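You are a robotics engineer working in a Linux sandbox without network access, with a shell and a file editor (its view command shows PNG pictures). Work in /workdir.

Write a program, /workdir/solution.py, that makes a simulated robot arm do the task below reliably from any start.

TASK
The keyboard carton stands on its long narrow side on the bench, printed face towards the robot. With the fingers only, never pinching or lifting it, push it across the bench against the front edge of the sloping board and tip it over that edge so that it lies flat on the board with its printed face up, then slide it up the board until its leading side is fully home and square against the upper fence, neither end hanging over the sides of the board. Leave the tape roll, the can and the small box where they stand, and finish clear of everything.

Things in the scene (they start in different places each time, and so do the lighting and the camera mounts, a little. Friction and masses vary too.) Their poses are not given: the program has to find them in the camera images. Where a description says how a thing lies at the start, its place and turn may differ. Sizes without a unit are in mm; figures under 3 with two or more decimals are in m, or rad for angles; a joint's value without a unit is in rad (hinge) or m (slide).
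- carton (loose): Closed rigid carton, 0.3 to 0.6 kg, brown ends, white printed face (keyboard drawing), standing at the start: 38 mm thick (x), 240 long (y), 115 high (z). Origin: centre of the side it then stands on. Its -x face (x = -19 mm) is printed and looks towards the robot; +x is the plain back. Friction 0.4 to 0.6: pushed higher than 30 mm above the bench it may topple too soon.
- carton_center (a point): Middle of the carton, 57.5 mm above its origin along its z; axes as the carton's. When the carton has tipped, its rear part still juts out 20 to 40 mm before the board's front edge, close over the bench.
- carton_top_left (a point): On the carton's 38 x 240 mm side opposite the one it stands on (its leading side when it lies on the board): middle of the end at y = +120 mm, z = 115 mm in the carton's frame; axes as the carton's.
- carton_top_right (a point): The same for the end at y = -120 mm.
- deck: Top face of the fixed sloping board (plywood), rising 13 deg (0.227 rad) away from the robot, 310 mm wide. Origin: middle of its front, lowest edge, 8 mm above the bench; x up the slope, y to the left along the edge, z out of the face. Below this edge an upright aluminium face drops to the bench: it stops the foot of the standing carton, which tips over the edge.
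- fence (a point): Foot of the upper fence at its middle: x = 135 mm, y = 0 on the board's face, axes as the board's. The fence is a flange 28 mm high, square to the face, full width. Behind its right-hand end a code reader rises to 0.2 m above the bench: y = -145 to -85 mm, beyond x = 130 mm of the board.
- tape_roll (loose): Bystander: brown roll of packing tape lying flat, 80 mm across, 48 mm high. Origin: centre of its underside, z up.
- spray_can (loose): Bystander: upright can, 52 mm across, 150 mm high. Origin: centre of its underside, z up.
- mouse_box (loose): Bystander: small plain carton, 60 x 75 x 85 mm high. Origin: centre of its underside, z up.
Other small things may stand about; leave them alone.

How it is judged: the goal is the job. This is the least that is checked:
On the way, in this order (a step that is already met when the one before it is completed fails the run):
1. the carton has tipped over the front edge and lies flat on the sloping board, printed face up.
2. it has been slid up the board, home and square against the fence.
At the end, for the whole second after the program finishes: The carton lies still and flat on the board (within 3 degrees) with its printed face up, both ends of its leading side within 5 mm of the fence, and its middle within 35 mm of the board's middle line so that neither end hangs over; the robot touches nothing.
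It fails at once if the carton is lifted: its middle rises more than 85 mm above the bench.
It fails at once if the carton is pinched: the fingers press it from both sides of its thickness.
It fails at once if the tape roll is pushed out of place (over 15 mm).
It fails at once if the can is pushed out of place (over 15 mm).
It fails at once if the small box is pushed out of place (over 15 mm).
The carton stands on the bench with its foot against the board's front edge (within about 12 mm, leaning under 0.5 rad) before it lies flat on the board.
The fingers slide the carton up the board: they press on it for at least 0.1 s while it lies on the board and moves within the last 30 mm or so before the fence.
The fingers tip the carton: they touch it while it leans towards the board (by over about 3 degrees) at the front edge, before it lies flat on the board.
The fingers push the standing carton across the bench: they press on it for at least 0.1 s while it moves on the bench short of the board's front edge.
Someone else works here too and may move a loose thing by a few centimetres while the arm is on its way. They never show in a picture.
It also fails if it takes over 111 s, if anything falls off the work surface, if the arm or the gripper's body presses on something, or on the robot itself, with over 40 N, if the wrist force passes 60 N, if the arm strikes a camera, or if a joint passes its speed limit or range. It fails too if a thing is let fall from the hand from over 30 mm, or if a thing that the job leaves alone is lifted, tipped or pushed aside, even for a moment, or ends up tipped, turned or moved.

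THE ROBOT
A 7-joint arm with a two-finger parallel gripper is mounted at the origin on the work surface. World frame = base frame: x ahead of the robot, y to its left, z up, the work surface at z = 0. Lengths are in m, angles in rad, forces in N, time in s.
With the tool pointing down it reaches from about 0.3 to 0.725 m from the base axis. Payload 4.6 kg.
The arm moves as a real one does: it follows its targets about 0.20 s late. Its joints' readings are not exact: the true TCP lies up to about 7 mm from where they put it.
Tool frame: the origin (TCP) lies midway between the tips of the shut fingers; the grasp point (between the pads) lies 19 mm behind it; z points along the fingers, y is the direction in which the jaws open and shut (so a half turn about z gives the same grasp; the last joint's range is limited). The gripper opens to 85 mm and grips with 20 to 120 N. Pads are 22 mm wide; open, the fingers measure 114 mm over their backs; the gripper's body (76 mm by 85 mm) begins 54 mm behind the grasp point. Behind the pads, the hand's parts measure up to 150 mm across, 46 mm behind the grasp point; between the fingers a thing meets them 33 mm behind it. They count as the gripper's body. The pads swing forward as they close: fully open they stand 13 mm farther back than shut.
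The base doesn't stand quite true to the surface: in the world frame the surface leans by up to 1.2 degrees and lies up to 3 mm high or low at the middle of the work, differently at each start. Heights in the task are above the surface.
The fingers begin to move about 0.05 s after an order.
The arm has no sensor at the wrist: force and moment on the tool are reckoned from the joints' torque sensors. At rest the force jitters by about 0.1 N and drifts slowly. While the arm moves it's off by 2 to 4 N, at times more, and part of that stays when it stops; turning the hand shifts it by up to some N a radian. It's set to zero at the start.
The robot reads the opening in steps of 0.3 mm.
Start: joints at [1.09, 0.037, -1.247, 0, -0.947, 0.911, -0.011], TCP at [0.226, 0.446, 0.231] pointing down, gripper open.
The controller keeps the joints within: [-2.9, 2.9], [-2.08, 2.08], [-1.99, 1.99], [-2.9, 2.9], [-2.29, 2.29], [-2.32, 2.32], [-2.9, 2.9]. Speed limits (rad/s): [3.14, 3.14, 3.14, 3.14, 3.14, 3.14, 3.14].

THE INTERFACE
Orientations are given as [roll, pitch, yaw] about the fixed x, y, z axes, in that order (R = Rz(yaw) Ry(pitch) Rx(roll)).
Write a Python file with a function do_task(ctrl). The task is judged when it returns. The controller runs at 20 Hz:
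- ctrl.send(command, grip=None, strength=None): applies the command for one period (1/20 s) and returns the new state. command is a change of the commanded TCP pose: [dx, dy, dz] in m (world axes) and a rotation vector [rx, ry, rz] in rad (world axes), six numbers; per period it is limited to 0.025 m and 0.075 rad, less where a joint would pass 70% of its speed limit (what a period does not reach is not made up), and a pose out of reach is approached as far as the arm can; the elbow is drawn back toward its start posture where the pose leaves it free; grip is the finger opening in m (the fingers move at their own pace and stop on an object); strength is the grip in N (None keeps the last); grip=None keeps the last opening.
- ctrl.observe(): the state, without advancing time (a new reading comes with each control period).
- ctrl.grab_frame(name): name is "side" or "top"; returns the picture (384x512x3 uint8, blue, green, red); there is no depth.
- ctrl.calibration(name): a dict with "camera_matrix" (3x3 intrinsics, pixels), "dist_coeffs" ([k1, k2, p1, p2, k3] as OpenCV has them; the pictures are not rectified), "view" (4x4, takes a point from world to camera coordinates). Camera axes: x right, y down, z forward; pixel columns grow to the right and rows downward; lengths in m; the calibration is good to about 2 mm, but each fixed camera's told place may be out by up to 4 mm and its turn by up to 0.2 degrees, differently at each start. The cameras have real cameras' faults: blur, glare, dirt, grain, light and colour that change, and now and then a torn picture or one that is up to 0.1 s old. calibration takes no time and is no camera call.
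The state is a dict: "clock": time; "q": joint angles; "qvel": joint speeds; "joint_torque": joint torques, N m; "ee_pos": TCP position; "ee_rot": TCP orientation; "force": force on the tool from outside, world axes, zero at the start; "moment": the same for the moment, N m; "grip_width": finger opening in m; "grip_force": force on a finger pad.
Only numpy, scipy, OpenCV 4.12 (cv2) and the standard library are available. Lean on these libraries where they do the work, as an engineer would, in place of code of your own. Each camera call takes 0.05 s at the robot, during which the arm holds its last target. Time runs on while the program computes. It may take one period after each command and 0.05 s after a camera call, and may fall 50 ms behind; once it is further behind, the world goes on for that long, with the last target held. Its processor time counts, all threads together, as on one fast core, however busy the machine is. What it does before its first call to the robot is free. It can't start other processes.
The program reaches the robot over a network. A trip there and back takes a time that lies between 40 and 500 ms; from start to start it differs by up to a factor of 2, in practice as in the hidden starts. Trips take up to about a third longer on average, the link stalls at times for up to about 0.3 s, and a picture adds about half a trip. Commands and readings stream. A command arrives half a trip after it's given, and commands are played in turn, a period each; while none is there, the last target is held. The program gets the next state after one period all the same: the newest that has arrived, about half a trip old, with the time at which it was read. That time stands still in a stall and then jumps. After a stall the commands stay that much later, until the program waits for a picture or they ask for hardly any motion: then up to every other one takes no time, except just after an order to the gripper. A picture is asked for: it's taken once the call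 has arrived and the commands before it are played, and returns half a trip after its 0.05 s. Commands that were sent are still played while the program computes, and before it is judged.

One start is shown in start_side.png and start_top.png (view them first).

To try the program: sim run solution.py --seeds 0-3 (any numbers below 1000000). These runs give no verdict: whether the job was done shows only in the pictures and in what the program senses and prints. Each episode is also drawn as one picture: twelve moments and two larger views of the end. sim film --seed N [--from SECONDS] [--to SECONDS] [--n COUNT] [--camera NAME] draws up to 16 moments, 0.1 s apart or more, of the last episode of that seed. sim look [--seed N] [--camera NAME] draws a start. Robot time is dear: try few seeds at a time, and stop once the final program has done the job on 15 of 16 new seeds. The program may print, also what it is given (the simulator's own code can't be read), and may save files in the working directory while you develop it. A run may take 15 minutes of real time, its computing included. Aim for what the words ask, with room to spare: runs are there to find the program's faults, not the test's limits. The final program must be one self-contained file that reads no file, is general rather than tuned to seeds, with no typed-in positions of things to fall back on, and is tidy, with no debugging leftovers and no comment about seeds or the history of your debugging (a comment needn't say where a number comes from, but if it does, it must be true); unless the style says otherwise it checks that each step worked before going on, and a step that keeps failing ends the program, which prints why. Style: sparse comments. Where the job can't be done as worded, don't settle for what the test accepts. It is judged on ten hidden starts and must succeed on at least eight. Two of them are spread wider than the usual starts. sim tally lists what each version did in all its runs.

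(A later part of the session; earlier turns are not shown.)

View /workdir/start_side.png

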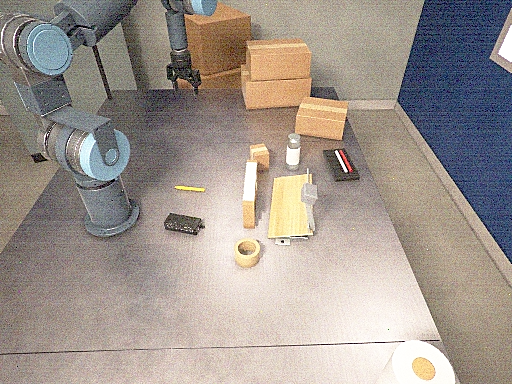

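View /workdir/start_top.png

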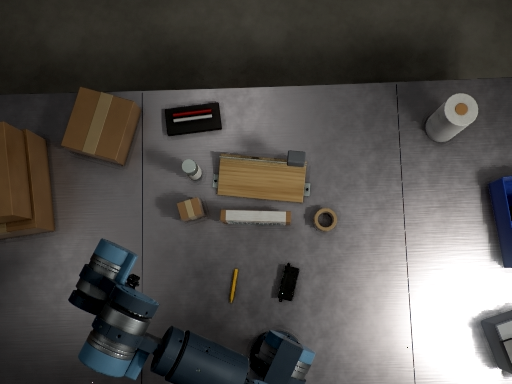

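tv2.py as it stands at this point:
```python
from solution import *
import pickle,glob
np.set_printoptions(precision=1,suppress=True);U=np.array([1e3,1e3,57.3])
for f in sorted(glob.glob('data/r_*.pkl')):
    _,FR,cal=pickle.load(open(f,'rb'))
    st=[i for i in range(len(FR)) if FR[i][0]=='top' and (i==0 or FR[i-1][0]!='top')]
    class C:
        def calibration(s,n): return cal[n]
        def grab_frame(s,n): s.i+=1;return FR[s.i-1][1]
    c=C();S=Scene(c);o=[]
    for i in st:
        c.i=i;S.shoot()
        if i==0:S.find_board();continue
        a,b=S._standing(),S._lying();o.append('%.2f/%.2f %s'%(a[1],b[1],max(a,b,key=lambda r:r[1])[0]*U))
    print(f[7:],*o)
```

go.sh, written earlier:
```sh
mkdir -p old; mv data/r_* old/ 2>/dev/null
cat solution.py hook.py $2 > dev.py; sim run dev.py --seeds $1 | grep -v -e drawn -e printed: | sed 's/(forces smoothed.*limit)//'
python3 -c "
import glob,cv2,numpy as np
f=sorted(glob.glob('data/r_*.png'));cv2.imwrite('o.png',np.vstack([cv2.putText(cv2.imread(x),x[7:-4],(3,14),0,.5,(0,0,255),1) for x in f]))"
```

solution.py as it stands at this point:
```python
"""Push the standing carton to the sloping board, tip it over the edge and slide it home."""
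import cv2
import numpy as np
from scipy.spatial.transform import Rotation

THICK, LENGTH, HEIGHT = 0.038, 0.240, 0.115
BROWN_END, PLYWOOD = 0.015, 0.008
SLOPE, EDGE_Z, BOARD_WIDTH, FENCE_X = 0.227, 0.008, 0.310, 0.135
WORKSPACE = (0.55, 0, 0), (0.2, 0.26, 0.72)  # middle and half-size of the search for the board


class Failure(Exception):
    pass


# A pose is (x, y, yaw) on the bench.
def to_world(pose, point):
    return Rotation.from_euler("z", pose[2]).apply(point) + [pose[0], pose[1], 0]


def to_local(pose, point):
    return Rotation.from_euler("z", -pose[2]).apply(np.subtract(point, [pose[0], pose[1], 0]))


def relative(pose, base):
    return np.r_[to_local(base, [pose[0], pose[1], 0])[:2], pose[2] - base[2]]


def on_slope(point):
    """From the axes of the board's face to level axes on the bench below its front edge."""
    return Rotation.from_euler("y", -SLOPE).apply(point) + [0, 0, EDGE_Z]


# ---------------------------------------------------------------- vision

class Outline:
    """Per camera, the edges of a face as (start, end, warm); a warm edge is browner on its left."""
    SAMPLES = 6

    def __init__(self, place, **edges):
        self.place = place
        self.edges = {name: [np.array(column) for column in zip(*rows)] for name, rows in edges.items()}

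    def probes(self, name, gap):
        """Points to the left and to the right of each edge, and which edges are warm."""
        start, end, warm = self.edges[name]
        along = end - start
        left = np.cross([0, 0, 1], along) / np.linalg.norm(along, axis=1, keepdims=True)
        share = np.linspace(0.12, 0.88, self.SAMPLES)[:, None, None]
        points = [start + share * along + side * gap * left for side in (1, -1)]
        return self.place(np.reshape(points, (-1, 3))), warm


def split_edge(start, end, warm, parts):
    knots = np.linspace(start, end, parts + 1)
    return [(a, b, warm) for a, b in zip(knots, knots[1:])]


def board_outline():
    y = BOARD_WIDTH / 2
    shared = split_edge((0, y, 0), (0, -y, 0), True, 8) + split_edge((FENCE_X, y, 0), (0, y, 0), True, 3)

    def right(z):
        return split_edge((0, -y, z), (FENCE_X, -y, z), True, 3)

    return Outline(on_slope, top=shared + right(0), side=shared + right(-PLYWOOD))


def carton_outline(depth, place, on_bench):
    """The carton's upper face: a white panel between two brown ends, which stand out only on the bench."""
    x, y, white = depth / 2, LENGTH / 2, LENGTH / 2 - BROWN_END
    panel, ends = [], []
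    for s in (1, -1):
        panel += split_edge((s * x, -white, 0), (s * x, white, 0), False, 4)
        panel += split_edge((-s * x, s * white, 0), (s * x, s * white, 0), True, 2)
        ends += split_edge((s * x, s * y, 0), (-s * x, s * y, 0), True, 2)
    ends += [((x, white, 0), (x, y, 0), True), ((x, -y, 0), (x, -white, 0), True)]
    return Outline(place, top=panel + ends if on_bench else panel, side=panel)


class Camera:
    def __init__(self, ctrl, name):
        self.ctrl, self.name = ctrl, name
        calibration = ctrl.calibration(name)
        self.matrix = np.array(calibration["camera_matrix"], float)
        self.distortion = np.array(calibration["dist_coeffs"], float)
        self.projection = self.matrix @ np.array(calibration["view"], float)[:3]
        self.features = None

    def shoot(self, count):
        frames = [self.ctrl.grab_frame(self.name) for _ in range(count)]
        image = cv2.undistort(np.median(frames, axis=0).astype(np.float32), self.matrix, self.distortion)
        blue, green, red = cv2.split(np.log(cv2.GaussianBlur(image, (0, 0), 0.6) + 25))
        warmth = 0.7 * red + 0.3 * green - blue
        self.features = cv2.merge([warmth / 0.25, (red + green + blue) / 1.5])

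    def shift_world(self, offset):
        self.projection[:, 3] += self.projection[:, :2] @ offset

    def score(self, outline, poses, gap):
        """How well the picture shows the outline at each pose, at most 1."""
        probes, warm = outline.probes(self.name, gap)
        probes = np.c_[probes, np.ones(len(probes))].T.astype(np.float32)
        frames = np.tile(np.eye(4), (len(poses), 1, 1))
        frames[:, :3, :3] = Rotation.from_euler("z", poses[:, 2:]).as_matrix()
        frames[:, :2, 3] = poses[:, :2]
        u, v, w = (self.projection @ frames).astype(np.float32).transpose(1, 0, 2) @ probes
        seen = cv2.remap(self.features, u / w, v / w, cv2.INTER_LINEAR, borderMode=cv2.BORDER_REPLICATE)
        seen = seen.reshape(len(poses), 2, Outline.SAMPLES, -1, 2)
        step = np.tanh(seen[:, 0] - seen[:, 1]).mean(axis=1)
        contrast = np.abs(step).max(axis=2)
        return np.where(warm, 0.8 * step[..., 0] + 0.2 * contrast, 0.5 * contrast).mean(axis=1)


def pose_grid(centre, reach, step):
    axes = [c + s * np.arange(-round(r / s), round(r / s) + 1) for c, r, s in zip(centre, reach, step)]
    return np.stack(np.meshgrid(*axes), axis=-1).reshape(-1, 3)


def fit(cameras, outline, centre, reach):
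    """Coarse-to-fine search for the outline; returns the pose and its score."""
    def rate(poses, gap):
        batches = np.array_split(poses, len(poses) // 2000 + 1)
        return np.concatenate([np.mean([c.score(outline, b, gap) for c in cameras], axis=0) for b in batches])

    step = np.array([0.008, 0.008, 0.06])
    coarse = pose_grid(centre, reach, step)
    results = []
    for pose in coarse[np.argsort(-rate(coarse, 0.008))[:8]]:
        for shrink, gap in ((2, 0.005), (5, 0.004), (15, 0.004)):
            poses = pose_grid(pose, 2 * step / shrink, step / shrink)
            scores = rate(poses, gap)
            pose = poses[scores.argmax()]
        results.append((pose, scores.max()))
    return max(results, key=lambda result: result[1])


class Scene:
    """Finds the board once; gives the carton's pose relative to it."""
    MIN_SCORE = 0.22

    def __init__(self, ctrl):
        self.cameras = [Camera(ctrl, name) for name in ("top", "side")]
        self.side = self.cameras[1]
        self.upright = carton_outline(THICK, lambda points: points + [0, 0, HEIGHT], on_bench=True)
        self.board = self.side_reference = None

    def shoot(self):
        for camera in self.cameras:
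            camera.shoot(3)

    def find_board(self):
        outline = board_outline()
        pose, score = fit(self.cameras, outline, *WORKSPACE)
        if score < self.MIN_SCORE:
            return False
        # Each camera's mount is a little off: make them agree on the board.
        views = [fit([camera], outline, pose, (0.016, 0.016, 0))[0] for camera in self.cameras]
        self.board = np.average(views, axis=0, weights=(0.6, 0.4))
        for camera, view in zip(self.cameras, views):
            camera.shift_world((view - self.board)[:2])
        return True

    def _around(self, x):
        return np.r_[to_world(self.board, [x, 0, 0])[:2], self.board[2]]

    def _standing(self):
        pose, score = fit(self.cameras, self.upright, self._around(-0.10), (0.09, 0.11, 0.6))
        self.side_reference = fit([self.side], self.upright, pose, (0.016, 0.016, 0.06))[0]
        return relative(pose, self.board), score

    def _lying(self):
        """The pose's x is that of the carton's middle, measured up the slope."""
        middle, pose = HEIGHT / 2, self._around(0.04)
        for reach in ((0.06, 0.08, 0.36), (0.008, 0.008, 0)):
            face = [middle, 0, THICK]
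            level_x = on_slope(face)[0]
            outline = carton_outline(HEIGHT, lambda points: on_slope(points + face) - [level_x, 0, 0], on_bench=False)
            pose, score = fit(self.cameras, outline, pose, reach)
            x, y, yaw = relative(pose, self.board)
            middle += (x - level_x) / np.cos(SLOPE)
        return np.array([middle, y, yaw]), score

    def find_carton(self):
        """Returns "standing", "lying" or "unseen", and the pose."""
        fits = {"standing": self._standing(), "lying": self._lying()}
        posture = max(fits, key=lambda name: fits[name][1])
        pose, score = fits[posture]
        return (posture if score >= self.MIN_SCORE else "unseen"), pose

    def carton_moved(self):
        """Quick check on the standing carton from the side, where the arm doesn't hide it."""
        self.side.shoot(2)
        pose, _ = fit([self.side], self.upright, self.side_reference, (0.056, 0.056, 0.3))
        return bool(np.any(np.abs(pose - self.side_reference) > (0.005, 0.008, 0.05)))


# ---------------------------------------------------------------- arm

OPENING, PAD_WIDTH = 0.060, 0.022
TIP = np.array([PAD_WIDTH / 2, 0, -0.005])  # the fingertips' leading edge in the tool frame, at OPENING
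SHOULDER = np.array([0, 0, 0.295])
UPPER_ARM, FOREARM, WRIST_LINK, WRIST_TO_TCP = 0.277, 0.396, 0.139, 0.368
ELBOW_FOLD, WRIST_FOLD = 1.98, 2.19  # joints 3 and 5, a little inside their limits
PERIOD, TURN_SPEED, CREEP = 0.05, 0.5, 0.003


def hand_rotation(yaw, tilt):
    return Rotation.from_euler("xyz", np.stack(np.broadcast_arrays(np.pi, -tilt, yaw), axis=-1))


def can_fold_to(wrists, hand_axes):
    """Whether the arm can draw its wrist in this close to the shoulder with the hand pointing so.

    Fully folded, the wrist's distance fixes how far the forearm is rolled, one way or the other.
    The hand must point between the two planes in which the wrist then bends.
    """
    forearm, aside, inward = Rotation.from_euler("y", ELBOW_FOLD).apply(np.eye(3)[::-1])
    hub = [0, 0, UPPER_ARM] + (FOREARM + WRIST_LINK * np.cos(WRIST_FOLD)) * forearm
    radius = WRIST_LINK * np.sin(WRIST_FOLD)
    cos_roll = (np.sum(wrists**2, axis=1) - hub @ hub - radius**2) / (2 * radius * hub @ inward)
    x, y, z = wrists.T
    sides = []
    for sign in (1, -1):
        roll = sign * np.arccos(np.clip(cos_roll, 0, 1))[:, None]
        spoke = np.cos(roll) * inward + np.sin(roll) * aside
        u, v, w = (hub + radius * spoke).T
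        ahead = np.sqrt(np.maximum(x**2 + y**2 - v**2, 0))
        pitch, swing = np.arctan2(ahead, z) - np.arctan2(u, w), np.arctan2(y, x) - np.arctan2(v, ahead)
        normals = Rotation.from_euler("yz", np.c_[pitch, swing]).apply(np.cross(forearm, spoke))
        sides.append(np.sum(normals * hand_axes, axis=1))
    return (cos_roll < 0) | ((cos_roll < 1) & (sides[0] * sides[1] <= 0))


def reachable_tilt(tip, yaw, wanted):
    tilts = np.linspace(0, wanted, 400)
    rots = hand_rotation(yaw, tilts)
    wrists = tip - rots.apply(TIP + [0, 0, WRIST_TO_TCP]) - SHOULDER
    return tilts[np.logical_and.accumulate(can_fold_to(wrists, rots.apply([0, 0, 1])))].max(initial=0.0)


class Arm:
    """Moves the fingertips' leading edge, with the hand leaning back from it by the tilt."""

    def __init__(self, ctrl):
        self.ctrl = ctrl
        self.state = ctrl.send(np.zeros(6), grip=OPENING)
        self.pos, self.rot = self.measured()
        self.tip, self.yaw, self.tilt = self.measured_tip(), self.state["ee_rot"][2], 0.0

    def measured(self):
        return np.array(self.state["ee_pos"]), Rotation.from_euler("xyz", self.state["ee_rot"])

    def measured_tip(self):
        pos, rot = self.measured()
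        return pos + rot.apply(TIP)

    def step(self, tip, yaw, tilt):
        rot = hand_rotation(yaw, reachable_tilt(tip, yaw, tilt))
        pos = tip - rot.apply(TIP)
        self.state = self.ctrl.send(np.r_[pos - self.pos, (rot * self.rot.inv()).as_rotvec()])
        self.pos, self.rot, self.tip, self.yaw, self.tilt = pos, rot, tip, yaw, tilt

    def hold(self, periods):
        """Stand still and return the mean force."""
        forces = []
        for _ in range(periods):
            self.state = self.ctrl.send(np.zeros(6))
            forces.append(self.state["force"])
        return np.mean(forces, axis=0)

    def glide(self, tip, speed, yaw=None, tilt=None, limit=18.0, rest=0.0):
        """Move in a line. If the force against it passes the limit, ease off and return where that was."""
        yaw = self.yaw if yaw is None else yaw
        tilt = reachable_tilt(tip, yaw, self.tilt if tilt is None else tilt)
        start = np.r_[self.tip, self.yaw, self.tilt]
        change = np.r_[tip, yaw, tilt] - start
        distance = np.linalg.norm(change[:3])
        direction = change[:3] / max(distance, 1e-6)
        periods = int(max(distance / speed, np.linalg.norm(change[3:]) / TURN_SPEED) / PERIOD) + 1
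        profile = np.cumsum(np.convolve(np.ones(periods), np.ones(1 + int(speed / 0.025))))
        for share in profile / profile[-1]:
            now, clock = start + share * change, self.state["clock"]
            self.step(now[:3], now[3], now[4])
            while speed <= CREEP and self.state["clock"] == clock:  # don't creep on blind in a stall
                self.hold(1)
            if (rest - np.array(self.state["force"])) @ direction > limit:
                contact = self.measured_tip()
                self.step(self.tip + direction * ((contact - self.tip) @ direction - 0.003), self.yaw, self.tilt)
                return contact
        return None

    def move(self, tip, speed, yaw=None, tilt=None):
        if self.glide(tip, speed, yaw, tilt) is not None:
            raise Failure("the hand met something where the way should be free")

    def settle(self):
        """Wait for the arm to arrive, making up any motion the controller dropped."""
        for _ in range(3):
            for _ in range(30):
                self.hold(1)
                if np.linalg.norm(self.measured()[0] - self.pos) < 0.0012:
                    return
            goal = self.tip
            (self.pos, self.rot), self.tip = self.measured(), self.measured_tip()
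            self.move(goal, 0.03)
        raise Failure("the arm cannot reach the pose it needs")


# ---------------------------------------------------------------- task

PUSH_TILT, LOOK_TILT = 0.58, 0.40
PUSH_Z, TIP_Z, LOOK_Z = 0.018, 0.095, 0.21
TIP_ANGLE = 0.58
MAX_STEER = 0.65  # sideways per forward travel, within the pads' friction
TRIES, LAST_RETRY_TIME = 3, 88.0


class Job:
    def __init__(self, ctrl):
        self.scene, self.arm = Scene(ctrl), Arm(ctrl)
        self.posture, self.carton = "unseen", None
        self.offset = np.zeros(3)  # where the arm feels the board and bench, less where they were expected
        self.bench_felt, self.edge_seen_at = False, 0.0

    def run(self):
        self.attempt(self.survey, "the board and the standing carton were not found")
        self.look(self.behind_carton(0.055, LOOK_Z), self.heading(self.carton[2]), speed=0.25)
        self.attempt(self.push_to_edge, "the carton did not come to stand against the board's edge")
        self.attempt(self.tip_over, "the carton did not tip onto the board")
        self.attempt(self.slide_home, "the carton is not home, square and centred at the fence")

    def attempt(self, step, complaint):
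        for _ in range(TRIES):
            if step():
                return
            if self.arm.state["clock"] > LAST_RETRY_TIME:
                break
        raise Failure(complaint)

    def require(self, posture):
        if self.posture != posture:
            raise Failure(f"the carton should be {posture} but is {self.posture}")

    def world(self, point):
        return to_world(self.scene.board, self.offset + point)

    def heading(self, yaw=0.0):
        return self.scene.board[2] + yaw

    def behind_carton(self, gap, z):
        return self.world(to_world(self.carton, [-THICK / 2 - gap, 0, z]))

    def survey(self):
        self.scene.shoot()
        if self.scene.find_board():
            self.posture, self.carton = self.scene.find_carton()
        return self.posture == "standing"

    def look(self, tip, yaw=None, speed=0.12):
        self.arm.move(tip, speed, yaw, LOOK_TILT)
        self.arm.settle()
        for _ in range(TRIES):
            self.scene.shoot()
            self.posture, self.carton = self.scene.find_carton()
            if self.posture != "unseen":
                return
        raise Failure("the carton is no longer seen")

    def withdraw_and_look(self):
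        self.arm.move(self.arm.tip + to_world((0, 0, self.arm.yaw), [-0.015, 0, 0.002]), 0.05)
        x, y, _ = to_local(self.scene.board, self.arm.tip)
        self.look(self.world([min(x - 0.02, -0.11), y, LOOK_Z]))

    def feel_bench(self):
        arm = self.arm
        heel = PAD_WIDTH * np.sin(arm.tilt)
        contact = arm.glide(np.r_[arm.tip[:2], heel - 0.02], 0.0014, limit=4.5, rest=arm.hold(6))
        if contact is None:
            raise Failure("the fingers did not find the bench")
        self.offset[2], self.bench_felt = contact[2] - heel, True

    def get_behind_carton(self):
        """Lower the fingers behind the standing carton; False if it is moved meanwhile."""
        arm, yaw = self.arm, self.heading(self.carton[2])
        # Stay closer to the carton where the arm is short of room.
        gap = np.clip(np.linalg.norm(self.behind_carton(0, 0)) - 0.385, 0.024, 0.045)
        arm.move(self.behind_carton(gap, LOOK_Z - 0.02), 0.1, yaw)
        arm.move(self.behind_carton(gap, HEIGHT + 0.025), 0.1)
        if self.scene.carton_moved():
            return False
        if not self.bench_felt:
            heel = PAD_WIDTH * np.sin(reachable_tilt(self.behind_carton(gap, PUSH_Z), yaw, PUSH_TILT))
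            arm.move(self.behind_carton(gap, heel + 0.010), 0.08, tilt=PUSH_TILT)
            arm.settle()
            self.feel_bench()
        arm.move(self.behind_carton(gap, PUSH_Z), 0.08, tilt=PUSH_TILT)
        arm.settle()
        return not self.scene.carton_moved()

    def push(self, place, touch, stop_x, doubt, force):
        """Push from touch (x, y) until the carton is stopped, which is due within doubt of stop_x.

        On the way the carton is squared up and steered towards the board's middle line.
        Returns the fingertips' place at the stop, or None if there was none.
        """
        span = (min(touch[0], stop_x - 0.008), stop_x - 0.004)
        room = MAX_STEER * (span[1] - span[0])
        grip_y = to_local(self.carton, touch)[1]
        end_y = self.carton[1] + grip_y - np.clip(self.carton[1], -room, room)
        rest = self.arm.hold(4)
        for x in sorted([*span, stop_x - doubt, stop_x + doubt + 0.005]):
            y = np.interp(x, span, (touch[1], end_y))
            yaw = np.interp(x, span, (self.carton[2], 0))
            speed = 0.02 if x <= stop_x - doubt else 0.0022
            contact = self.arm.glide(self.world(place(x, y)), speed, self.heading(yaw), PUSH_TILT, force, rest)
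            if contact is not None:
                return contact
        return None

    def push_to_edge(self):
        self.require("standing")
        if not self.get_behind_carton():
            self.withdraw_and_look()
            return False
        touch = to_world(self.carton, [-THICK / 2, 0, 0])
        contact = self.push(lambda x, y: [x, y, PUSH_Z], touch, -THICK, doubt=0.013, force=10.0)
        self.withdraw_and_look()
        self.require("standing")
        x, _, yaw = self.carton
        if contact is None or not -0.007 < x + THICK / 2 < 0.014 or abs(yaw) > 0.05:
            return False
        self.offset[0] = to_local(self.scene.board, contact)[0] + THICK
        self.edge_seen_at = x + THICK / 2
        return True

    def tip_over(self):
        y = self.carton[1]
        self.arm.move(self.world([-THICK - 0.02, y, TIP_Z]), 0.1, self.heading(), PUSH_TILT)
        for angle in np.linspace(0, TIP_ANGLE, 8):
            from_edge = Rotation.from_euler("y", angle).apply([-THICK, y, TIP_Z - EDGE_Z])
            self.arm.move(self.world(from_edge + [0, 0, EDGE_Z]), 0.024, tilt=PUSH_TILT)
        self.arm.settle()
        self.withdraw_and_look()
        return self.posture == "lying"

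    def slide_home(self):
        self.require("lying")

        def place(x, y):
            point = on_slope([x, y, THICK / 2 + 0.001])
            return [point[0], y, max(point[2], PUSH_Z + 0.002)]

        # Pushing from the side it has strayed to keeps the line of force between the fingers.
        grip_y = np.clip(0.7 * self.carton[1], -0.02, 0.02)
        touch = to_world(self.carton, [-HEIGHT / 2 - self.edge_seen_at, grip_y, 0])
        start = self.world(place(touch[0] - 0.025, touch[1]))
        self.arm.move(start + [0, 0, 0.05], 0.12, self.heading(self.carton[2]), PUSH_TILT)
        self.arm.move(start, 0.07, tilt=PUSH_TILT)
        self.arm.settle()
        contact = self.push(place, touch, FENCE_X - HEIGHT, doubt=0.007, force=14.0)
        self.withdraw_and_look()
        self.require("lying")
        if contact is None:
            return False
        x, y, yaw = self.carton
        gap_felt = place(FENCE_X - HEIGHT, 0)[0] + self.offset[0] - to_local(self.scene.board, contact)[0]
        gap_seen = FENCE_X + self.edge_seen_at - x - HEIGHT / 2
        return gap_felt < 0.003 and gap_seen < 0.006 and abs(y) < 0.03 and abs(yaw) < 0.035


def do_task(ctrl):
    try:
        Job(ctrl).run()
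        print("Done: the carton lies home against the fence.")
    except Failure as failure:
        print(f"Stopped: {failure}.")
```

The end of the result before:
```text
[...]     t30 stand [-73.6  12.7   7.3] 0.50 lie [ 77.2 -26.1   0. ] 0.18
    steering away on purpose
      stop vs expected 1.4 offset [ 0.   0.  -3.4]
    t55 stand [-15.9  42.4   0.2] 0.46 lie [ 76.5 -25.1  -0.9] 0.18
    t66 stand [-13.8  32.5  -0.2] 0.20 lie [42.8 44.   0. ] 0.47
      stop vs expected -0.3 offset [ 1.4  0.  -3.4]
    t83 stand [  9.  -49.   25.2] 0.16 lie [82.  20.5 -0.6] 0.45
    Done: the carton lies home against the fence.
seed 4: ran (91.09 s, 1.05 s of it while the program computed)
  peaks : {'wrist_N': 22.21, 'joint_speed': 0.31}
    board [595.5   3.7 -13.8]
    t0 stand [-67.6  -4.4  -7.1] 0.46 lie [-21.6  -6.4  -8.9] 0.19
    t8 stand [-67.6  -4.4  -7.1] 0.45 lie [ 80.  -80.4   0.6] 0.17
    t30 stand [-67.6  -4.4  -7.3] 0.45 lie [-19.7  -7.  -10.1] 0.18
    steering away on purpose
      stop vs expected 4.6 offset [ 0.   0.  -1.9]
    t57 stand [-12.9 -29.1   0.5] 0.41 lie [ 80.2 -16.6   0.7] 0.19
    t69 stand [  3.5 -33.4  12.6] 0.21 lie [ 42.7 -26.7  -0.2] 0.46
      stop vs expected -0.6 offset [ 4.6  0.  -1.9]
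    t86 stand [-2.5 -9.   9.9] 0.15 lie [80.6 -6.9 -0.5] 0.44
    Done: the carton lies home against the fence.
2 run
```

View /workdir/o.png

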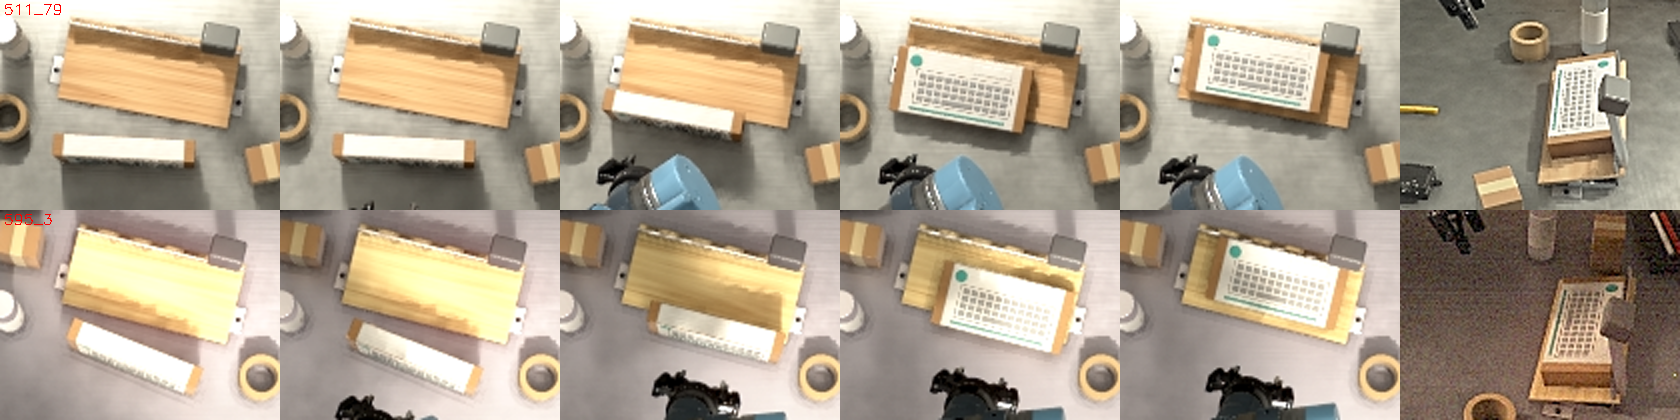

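```bash
cd /workdir; python3 - <<'E'
s=open('solution.py').read()
def R(a,b):
    global s
    assert s.count(a)==1,a
    s=s.replace(a,b)
R('''        return gap_felt <''','''        print(f"Gap to the fence: {gap_felt * 1e3:.1f} mm felt, {gap_seen * 1e3:.1f} mm seen; "
              f"{y * 1e3:.0f} mm off centre, turned {np.degrees(yaw):.1f} deg.")
        return gap_felt <''')
R('''        if not self.get_behind_carton():
''','''        if not self.get_behind_carton():
            print("The carton seems to have been moved; looking again.")
''')
R('PERIOD, TURN_SPEED, CREEP = 0.05, 0.5, 0.003','PERIOD, TURN_SPEED = 0.05, 0.5\nCREEP, CREEP_DOWN = 0.0022, 0.0014  # the arm is stiff and answers late, so contacts are sought slowly')
R('0.0014, limit','CREEP_DOWN, limit');R('else 0.0022','else CREEP')
open('solution.py','w').write(s)
E
sed -n 1,35p solution.py; sed -n '/^# -* task/,$p' solution.py; sim run solution.py --seeds 100-107 | sed 's/(forces smoothed.*limit)//' | grep -v printed:
cat > ends.py <<'E'
import sys,glob,cv2,numpy as np,os
T=[]
for s in range(int(sys.argv[1]),int(sys.argv[2])+1):
    im=cv2.imread(max(glob.glob(f'pics/film_*_{s}.png'),key=os.path.getmtime))
    a=cv2.resize(im[60:180,100:220],(300,300),interpolation=cv2.INTER_CUBIC)
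    T.append(cv2.putText(np.hstack([a,cv2.resize(im[795:1035,800:1040],(300,300)),cv2.resize(im[790:1000,190:400],(300,300))]),str(s),(3,14),0,.5,(0,0,255),1))
cv2.imwrite('o.png',np.vstack([np.hstack(T[j:j+2]) for j in range(0,len(T),2)]))
E
python3 ends.py 100 107
```

View /workdir/o.png

```text
"""Push the standing carton to the sloping board, tip it over the edge and slide it home."""
import cv2
import numpy as np
from scipy.spatial.transform import Rotation

THICK, LENGTH, HEIGHT = 0.038, 0.240, 0.115
BROWN_END, PLYWOOD = 0.015, 0.008
SLOPE, EDGE_Z, BOARD_WIDTH, FENCE_X = 0.227, 0.008, 0.310, 0.135
WORKSPACE = (0.55, 0, 0), (0.2, 0.26, 0.72)  # middle and half-size of the search for the board


class Failure(Exception):
    pass


# A pose is (x, y, yaw) on the bench.
def to_world(pose, point):
    return Rotation.from_euler("z", pose[2]).apply(point) + [pose[0], pose[1], 0]


def to_local(pose, point):
    return Rotation.from_euler("z", -pose[2]).apply(np.subtract(point, [pose[0], pose[1], 0]))


def relative(pose, base):
    return np.r_[to_local(base, [pose[0], pose[1], 0])[:2], pose[2] - base[2]]


def on_slope(point):
    """From the axes of the board's face to level axes on the bench below its front edge."""
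    return Rotation.from_euler("y", -SLOPE).apply(point) + [0, 0, EDGE_Z]


# ---------------------------------------------------------------- vision

# ---------------------------------------------------------------- task

PUSH_TILT, LOOK_TILT = 0.58, 0.40
PUSH_Z, TIP_Z, LOOK_Z = 0.018, 0.095, 0.21
TIP_ANGLE = 0.58
MAX_STEER = 0.65  # sideways per forward travel, within the pads' friction
TRIES, LAST_RETRY_TIME = 3, 88.0


class Job:
    def __init__(self, ctrl):
        self.scene, self.arm = Scene(ctrl), Arm(ctrl)
        self.posture, self.carton = "unseen", None
        self.offset = np.zeros(3)  # where the arm feels the board and bench, less where they were expected
        self.bench_felt, self.edge_seen_at = False, 0.0

    def run(self):
        self.attempt(self.survey, "the board and the standing carton were not found")
        self.look(self.behind_carton(0.055, LOOK_Z), self.heading(self.carton[2]), speed=0.25)
        self.attempt(self.push_to_edge, "the carton did not come to stand against the board's edge")
        self.attempt(self.tip_over, "the carton did not tip onto the board")
        self.attempt(self.slide_home, "the carton is not home, square and centred at the fence")

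    def attempt(self, step, complaint):
        for _ in range(TRIES):
            if step():
                return
            if self.arm.state["clock"] > LAST_RETRY_TIME:
                break
        raise Failure(complaint)

    def require(self, posture):
        if self.posture != posture:
            raise Failure(f"the carton should be {posture} but is {self.posture}")

    def world(self, point):
        return to_world(self.scene.board, self.offset + point)

    def heading(self, yaw=0.0):
        return self.scene.board[2] + yaw

    def behind_carton(self, gap, z):
        return self.world(to_world(self.carton, [-THICK / 2 - gap, 0, z]))

    def survey(self):
        self.scene.shoot()
        if self.scene.find_board():
            self.posture, self.carton = self.scene.find_carton()
        return self.posture == "standing"

    def look(self, tip, yaw=None, speed=0.12):
        self.arm.move(tip, speed, yaw, LOOK_TILT)
        self.arm.settle()
        for _ in range(TRIES):
            self.scene.shoot()
            self.posture, self.carton = self.scene.find_carton()
            if self.posture != "unseen":
                return
        raise Failure("the carton is no longer seen")

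    def withdraw_and_look(self):
        self.arm.move(self.arm.tip + to_world((0, 0, self.arm.yaw), [-0.015, 0, 0.002]), 0.05)
        x, y, _ = to_local(self.scene.board, self.arm.tip)
        self.look(self.world([min(x - 0.02, -0.11), y, LOOK_Z]))

    def feel_bench(self):
        arm = self.arm
        heel = PAD_WIDTH * np.sin(arm.tilt)
        contact = arm.glide(np.r_[arm.tip[:2], heel - 0.02], CREEP_DOWN, limit=4.5, rest=arm.hold(6))
        if contact is None:
            raise Failure("the fingers did not find the bench")
        self.offset[2], self.bench_felt = contact[2] - heel, True

    def get_behind_carton(self):
        """Lower the fingers behind the standing carton; False if it is moved meanwhile."""
        arm, yaw = self.arm, self.heading(self.carton[2])
        # Stay closer to the carton where the arm is short of room.
        gap = np.clip(np.linalg.norm(self.behind_carton(0, 0)) - 0.385, 0.024, 0.045)
        arm.move(self.behind_carton(gap, LOOK_Z - 0.02), 0.1, yaw)
        arm.move(self.behind_carton(gap, HEIGHT + 0.025), 0.1)
        if self.scene.carton_moved():
            return False
        if not self.bench_felt:
            heel = PAD_WIDTH * np.sin(reachable_tilt(self.behind_carton(gap, PUSH_Z), yaw, PUSH_TILT))
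            arm.move(self.behind_carton(gap, heel + 0.010), 0.08, tilt=PUSH_TILT)
            arm.settle()
            self.feel_bench()
        arm.move(self.behind_carton(gap, PUSH_Z), 0.08, tilt=PUSH_TILT)
        arm.settle()
        return not self.scene.carton_moved()

    def push(self, place, touch, stop_x, doubt, force):
        """Push from touch (x, y) until the carton is stopped, which is due within doubt of stop_x.

        On the way the carton is squared up and steered towards the board's middle line.
        Returns the fingertips' place at the stop, or None if there was none.
        """
        span = (min(touch[0], stop_x - 0.008), stop_x - 0.004)
        room = MAX_STEER * (span[1] - span[0])
        grip_y = to_local(self.carton, touch)[1]
        end_y = self.carton[1] + grip_y - np.clip(self.carton[1], -room, room)
        rest = self.arm.hold(4)
        for x in sorted([*span, stop_x - doubt, stop_x + doubt + 0.005]):
            y = np.interp(x, span, (touch[1], end_y))
            yaw = np.interp(x, span, (self.carton[2], 0))
            speed = 0.02 if x <= stop_x - doubt else CREEP
            contact = self.arm.glide(self.world(place(x, y)), speed, self.heading(yaw), PUSH_TILT, force, rest)
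            if contact is not None:
                return contact
        return None

    def push_to_edge(self):
        self.require("standing")
        if not self.get_behind_carton():
            print("The carton seems to have been moved; looking again.")
            self.withdraw_and_look()
            return False
        touch = to_world(self.carton, [-THICK / 2, 0, 0])
        contact = self.push(lambda x, y: [x, y, PUSH_Z], touch, -THICK, doubt=0.013, force=10.0)
        self.withdraw_and_look()
        self.require("standing")
        x, _, yaw = self.carton
        if contact is None or not -0.007 < x + THICK / 2 < 0.014 or abs(yaw) > 0.05:
            return False
        self.offset[0] = to_local(self.scene.board, contact)[0] + THICK
        self.edge_seen_at = x + THICK / 2
        return True

    def tip_over(self):
        y = self.carton[1]
        self.arm.move(self.world([-THICK - 0.02, y, TIP_Z]), 0.1, self.heading(), PUSH_TILT)
        for angle in np.linspace(0, TIP_ANGLE, 8):
            from_edge = Rotation.from_euler("y", angle).apply([-THICK, y, TIP_Z - EDGE_Z])
            self.arm.move(self.world(from_edge + [0, 0, EDGE_Z]), 0.024, tilt=PUSH_TILT)
        self.arm.settle()
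        self.withdraw_and_look()
        return self.posture == "lying"

    def slide_home(self):
        self.require("lying")

        def place(x, y):
            point = on_slope([x, y, THICK / 2 + 0.001])
            return [point[0], y, max(point[2], PUSH_Z + 0.002)]

        # Pushing from the side it has strayed to keeps the line of force between the fingers.
        grip_y = np.clip(0.7 * self.carton[1], -0.02, 0.02)
        touch = to_world(self.carton, [-HEIGHT / 2 - self.edge_seen_at, grip_y, 0])
        start = self.world(place(touch[0] - 0.025, touch[1]))
        self.arm.move(start + [0, 0, 0.05], 0.12, self.heading(self.carton[2]), PUSH_TILT)
        self.arm.move(start, 0.07, tilt=PUSH_TILT)
        self.arm.settle()
        contact = self.push(place, touch, FENCE_X - HEIGHT, doubt=0.007, force=14.0)
        self.withdraw_and_look()
        self.require("lying")
        if contact is None:
            return False
        x, y, yaw = self.carton
        gap_felt = place(FENCE_X - HEIGHT, 0)[0] + self.offset[0] - to_local(self.scene.board, contact)[0]
        gap_seen = FENCE_X + self.edge_seen_at - x - HEIGHT / 2
        print(f"Gap to the fence: {gap_felt * 1e3:.1f} mm felt, {gap_seen * 1e3:.1f} mm seen; "
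              f"{y * 1e3:.0f} mm off centre, turned {np.degrees(yaw):.1f} deg.")
        return gap_felt < 0.003 and gap_seen < 0.006 and abs(y) < 0.03 and abs(yaw) < 0.035


def do_task(ctrl):
    try:
        Job(ctrl).run()
        print("Done: the carton lies home against the fence.")
    except Failure as failure:
        print(f"Stopped: {failure}.")
seed 100: ran (76.2 s, 0.82 s of it while the program computed)
  peaks : {'wrist_N': 20.69, 'joint_speed': 0.45}
    Gap to the fence: 0.9 mm felt, 2.2 mm seen; -1 mm off centre, turned -1.7 deg.
    Done: the carton lies home against the fence.
seed 101: ran (78.72 s, 0.85 s of it while the program computed)
  peaks : {'wrist_N': 20.15, 'joint_speed': 0.46}
    Gap to the fence: -0.4 mm felt, -2.5 mm seen; -0 mm off centre, turned -0.8 deg.
    Done: the carton lies home against the fence.
seed 102: ran (74.0 s, 0.86 s of it while the program computed)
  peaks : {'wrist_N': 20.84, 'joint_speed': 0.37}
    Gap to the fence: 0.3 mm felt, -0.2 mm seen; -1 mm off centre, turned -0.5 deg.
    Done: the carton lies home against the fence.
seed 103: ran (74.8 s, 0.82 s of it while the program computed)
  peaks : {'wrist_N': 20.82, 'joint_speed': 0.35}
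    Gap to the fence: 1.1 mm felt, 0.2 mm seen; 1 mm off centre, turned -1.5 deg.
    Done: the carton lies home against the fence.
seed 104: ran (80.48 s, 0.82 s of it while the program computed)
  peaks : {'wrist_N': 23.97, 'joint_speed': 0.31}
    Gap to the fence: 0.9 mm felt, 2.5 mm seen; -0 mm off centre, turned -0.3 deg.
    Done: the carton lies home against the fence.
seed 105: ran (74.43 s, 0.81 s of it while the program computed)
  peaks : {'wrist_N': 21.25, 'joint_speed': 0.38}
    Gap to the fence: 0.6 mm felt, -0.0 mm seen; -2 mm off centre, turned -0.9 deg.
    Done: the carton lies home against the fence.
seed 106: ran (80.62 s, 0.78 s of it while the program computed)
  peaks : {'wrist_N': 22.8, 'joint_speed': 0.39}
    Gap to the fence: 0.4 mm felt, -3.6 mm seen; -0 mm off centre, turned -0.2 deg.
    Done: the carton lies home against the fence.
seed 107: ran (78.83 s, 0.86 s of it while the program computed)
  peaks : {'wrist_N': 26.04, 'joint_speed': 0.35}
    Gap to the fence: 0.4 mm felt, -0.3 mm seen; -1 mm off centre, turned -1.1 deg.
    Done: the carton lies home against the fence.
seed 100 drawn, picture: /workdir/pics/film_32_100.png
seed 101 drawn, picture: /workdir/pics/film_32_101.png
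seed 102 drawn, picture: /workdir/pics/film_32_102.png
seed 103 drawn, picture: /workdir/pics/film_32_103.png
seed 104 drawn, picture: /workdir/pics/film_32_104.png
seed 105 drawn, picture: /workdir/pics/film_32_105.png
seed 106 drawn, picture: /workdir/pics/film_32_106.png
seed 107 drawn, picture: /workdir/pics/film_32_107.png
8 run
```

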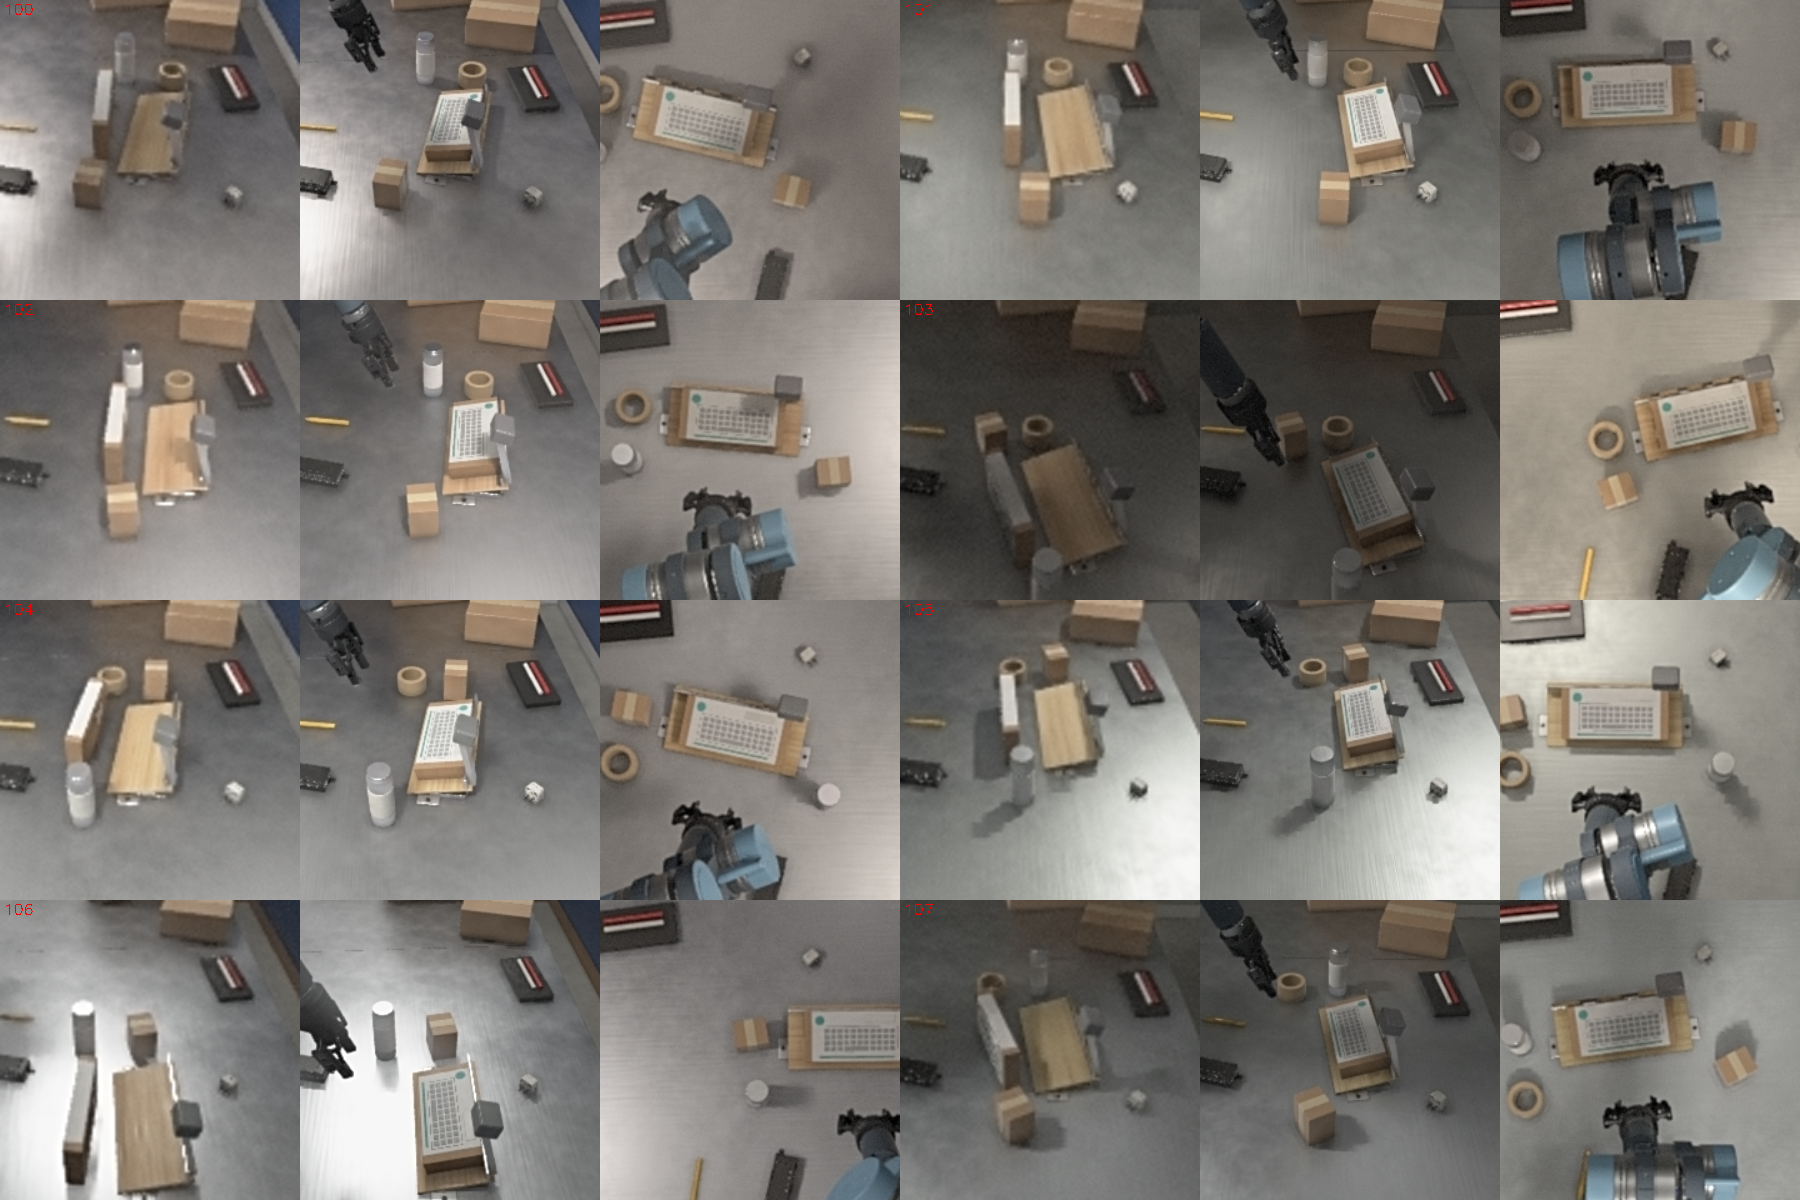

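```bash
cd /workdir; bash go.sh 100,106; cat > tv3.py <<'E'
from solution import *
import pickle,glob
def ang(c,board,place,x0,ys,ch,sgn,w=.008):
    xs=np.linspace(-w,w,65);r=[]
    for y in ys:
        pr=0
        for dy in np.linspace(-.008,.008,7):
            P=to_world(board,place(np.c_[xs+x0,np.full(65,y+dy),0*xs]));p=np.c_[P,np.ones(65)]@c.projection.T;p=(p[:,:2]/p[:,2:]).astype(np.float32)
            pr=pr+cv2.remap(c.features,p[None,:,0],p[None,:,1],cv2.INTER_CUBIC)[0,:,ch]
        g=np.maximum(sgn*np.gradient(pr),0)**2;r.append(g@xs/g.sum())
    return -np.degrees(np.polyfit(ys,r,1)[0])
for f in sorted(glob.glob('data/r_*.pkl')+glob.glob('old/r_*.pkl')):
    _,FR,cal=pickle.load(open(f,'rb'))
    class C:
        def calibration(s,n): return cal[n]
        def grab_frame(s,n): s.i+=1;return FR[s.i-1][1]
    c=C();S=Scene(c);c.i=0;S.shoot();S.find_board();t=S.cameras[0]
    b=ang(t,S.board,on_slope,0,np.linspace(-.14,.14,15),0,1)
    c.i=len(FR)-6;S.shoot();p,_=S._lying()
    k=ang(t,S.board,lambda q:on_slope(q+[0,0,THICK]),p[0]-HEIGHT/2-.002,p[1]+np.linspace(-.09,.09,12),1,1,.007)
    print(f,'fit %.1f  board edge %.2f  carton rear edge %.2f  diff %.2f'%(np.degrees(p[2]),b,k,k-b))
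E
python3 tv3.py
```

View /workdir/pics/film_32_106.png

```text
seed 100: ran (76.21 s, 0.83 s of it while the program computed)
  peaks : {'wrist_N': 20.69, 'joint_speed': 0.45}
    board [549.3 107.7 -14.1]
    t0 stand [-63.3   4.    9.1] 0.49 lie [ 76.3 -32.6  -0.5] 0.15
    t7 stand [-62.9   4.6   9.1] 0.49 lie [78.6 81.3 -0.9] 0.17
      stop vs expected 2.0 offset [ 0.  0. -5.]
    t44 stand [-15.1   0.1  -0.2] 0.43 lie [79.5 79.8  0.1] 0.19
    t55 stand [-13.3  -8.2   1. ] 0.17 lie [40.5 -1.2 -0.9] 0.49
      stop vs expected -0.9 offset [ 2.  0. -5.]
    t71 stand [  8.3 -39.4  -0.7] 0.15 lie [79.2 -1.3 -1.7] 0.45
    Gap to the fence: 0.9 mm felt, 2.2 mm seen; -1 mm off centre, turned -1.7 deg.
    Done: the carton lies home against the fence.
seed 106: ran (80.63 s, 0.79 s of it while the program computed)
  peaks : {'wrist_N': 22.8, 'joint_speed': 0.39}
    board [ 505.4 -231.    -1.5]
    t0 stand [-68.2 -13.6  -6. ] 0.49 lie [ 65.1 -58.    0.8] 0.20
    t8 stand [-68.2 -13.6  -6. ] 0.50 lie [ 65.3 -25.2   0.8] 0.20
      stop vs expected 0.9 offset [ 0.   0.  -9.7]
    t48 stand [-21.   -1.4   0. ] 0.43 lie [76.  -6.3  1.3] 0.20
    t59 stand [-11.6   8.    3.9] 0.19 lie [41.1  0.3  0.5] 0.46
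      stop vs expected -0.4 offset [ 0.9  0.  -9.7]
    t76 stand [-20.1 -84.6  -3.8] 0.21 lie [79.1 -0.  -0.2] 0.47
    Gap to the fence: 0.4 mm felt, -3.6 mm seen; -0 mm off centre, turned -0.2 deg.
    Done: the carton lies home against the fence.
2 run
data/r_505_-231.pkl fit -0.2  board edge 0.03  carton rear edge 0.29  diff 0.26
data/r_549_107.pkl fit -1.7  board edge -0.40  carton rear edge -0.06  diff 0.34
old/r_499_-10.pkl fit -0.5  board edge -0.07  carton rear edge -0.31  diff -0.24
old/r_511_79.pkl fit -0.6  board edge -0.29  carton rear edge -0.05  diff 0.23
old/r_512_14.pkl fit -1.1  board edge -0.09  carton rear edge -0.37  diff -0.28
old/r_517_15.pkl fit -0.5  board edge 0.05  carton rear edge -0.01  diff -0.06
old/r_521_45.pkl fit -1.0  board edge -0.34  carton rear edge -0.17  diff 0.17
old/r_564_-10.pkl fit -0.5  board edge -0.13  carton rear edge -0.18  diff -0.05
old/r_590_6.pkl fit -0.7  board edge -0.06  carton rear edge -0.64  diff -0.58
old/r_591_70.pkl fit -0.3  board edge -0.30  carton rear edge -0.31  diff -0.01
old/r_595_3.pkl fit -0.5  board edge -0.29  carton rear edge -0.15  diff 0.14
```

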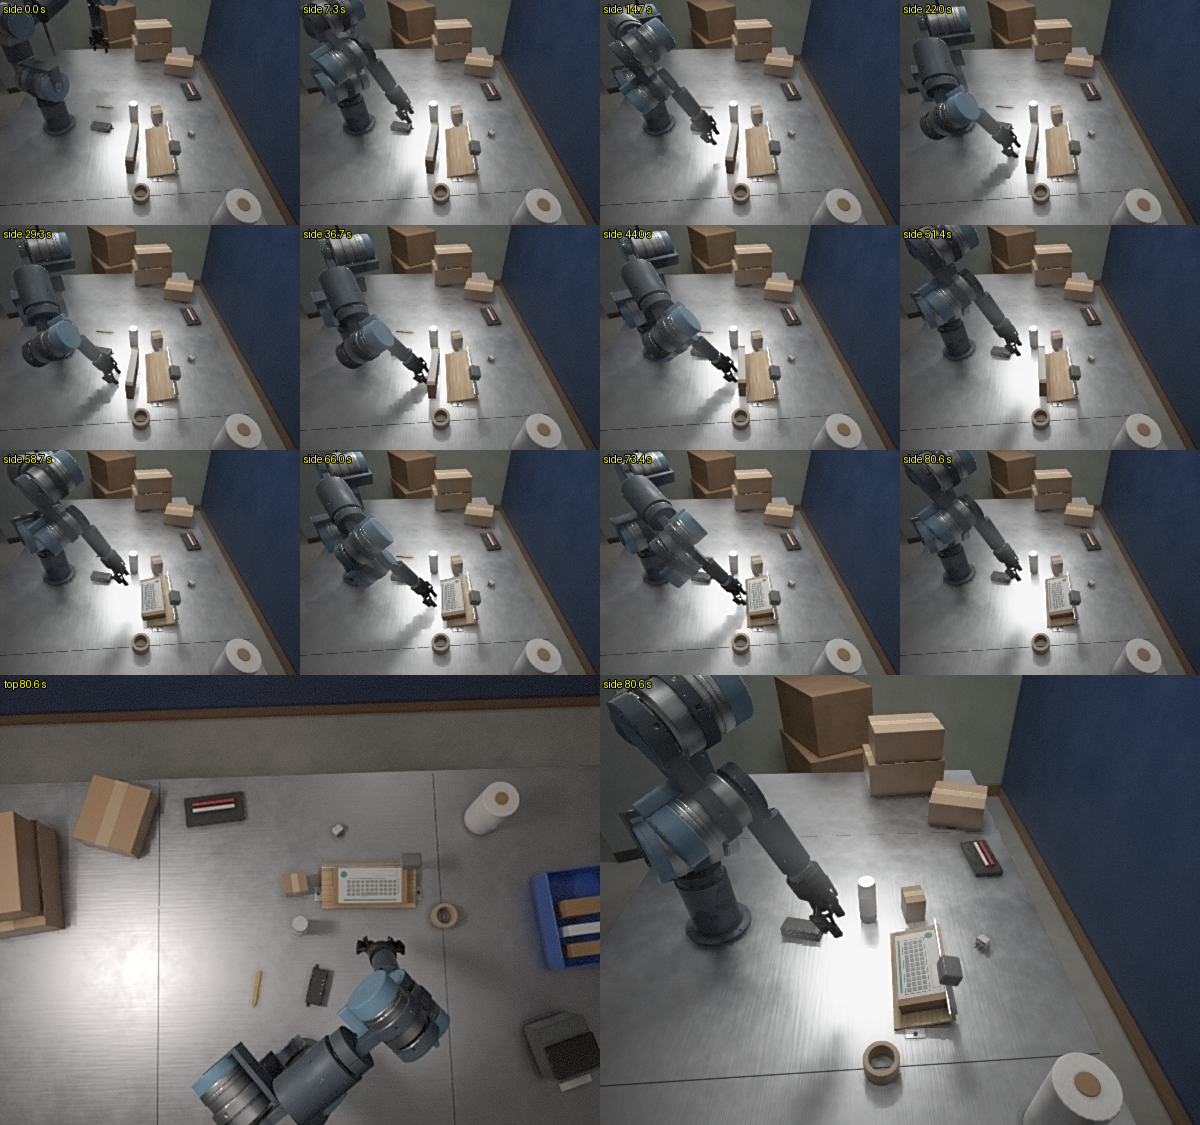

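```bash
cd /workdir; python3 - <<'E'
s=open('solution.py').read()
a=s.index('def carton_outline');b=s.index('class Camera')
s=s[:a]+'''def carton_outline(depth, place, on_bench):
    """The carton's upper face: a white panel between two brown ends."""
    x, y, white = depth / 2, LENGTH / 2, LENGTH / 2 - BROWN_END
    panel = split_edge((-x, -white, 0), (-x, white, 0), False, 4)
    ends = [((x, white, 0), (x, y, 0), True), ((x, -y, 0), (x, -white, 0), True)]
    for s in (1, -1):
        panel += split_edge((-s * x, s * white, 0), (s * x, s * white, 0), True, 2)
        ends += split_edge((s * x, s * y, 0), (-s * x, s * y, 0), True, 2)
    if on_bench:
        panel += split_edge((x, -white, 0), (x, white, 0), False, 4)
        return Outline(place, top=panel + ends, side=panel)
    # On the board the ends merge with the plywood, and the code reader hides part of the far edge.
    return Outline(place, top=panel + split_edge((x, -y / 4, 0), (x, y / 4, 0), False, 2), side=panel)


'''+s[b:]
s=s.replace("(0.55, 0, 0), (0.2, 0.26, 0.72)","(0.55, 0, 0), (0.22, 0.42, 0.84)")
open('solution.py','w').write(s)
E
python3 tv3.py; sed -i "s#glob.glob('data/r_\*.pkl')#glob.glob('*/r_*.pkl')#" tv2.py; python3 tv2.py
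```

```text
data/r_505_-231.pkl fit 0.0  board edge 0.03  carton rear edge 0.18  diff 0.15
data/r_549_107.pkl fit -1.4  board edge -0.40  carton rear edge -0.07  diff 0.33
old/r_499_-10.pkl fit -0.7  board edge -0.07  carton rear edge -0.31  diff -0.24
old/r_511_79.pkl fit 0.2  board edge -0.29  carton rear edge -0.05  diff 0.23
old/r_512_14.pkl fit -1.1  board edge -0.09  carton rear edge -0.39  diff -0.30
old/r_517_15.pkl fit -0.8  board edge 0.05  carton rear edge -0.01  diff -0.06
old/r_521_45.pkl fit -1.4  board edge -0.34  carton rear edge -0.18  diff 0.17
old/r_564_-10.pkl fit -0.2  board edge -0.13  carton rear edge -0.17  diff -0.03
old/r_590_6.pkl fit -0.5  board edge -0.06  carton rear edge -0.63  diff -0.56
old/r_591_70.pkl fit 0.0  board edge -0.30  carton rear edge -0.31  diff -0.01
old/r_595_3.pkl fit -0.3  board edge -0.29  carton rear edge -0.15  diff 0.14
505_-231.pkl 0.50/0.21 [-68.2 -13.6  -6. ] 0.43/0.23 [-21.   -1.4   0. ] 0.19/0.51 [41.1  0.3  0.2] 0.21/0.53 [77.5 -0.1  0. ]
549_107.pkl 0.49/0.17 [-62.9   4.6   9.1] 0.43/0.19 [-15.1   0.1  -0.2] 0.17/0.51 [40.5 -1.2 -1.1] 0.15/0.52 [79.2 -1.1 -1.4]
99_-10.pkl 0.45/0.18 [-68.2  14.1   5.2] 0.38/0.17 [-18.5   1.3  -0.5] 0.16/0.41 [40.1  2.1 -0.2] 0.15/0.42 [78.5 -1.9 -0.7]
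11_79.pkl 0.50/0.20 [-73.6  12.7   7.3] 0.50/0.21 [-73.6  12.7   7.3] 0.46/0.17 [-15.9  42.4   0.2] 0.20/0.56 [42.3 43.9  0.2] 0.16/0.54 [80.9 20.6  0.2]
12_14.pkl 0.50/0.19 [-79.5  -2.1  -8.1] 0.49/0.25 [-18.9  -1.   -0.2] 0.22/0.55 [41.6 -0.9 -0.8] 0.19/0.55 [80.2 -0.4 -1.1]
17_15.pkl 0.52/0.19 [-67.6  -3.3  -2.5] 0.42/0.21 [-18.6  -0.8   0.9] 0.18/0.54 [38.9 -1.   0. ] 0.17/0.59 [78.3 -0.4 -0.8]
21_45.pkl 0.47/0.18 [-72.8  -0.5  -2.3] 0.41/0.16 [-14.6  -1.3   0.2] 0.18/0.55 [42.  -1.8 -0.5] 0.16/0.56 [81.4 -0.7 -1.4]
64_-10.pkl 0.47/0.17 [-72.5   7.6  -9.9] 0.42/0.17 [-19.8  -2.1  -0.7] 0.18/0.51 [41.1 -1.2 -0.2] 0.15/0.50 [80.1 -0.7 -0.2]
90_6.pkl 0.42/0.20 [-65.   19.1   9.4] 0.38/0.17 [-13.2   3.5  -0.2] 0.16/0.35 [43.5  3.5 -0.2] 0.16/0.40 [84.  -1.5 -0.5]
91_70.pkl 0.43/0.18 [-78.3  -3.5 -10.3] 0.37/0.14 [-16.4  -0.9   0. ] 0.17/0.42 [40.4  0.2 -0.2] 0.17/0.48 [80.8 -0.9  0. ]
95_3.pkl 0.45/0.16 [-67.6  -4.4  -7.1] 0.45/0.16 [-67.6  -4.4  -7.3] 0.41/0.19 [-12.9 -29.1   0.5] 0.21/0.50 [ 42.6 -26.2  -0.2] 0.15/0.51 [80.5 -6.4 -0.3]
```

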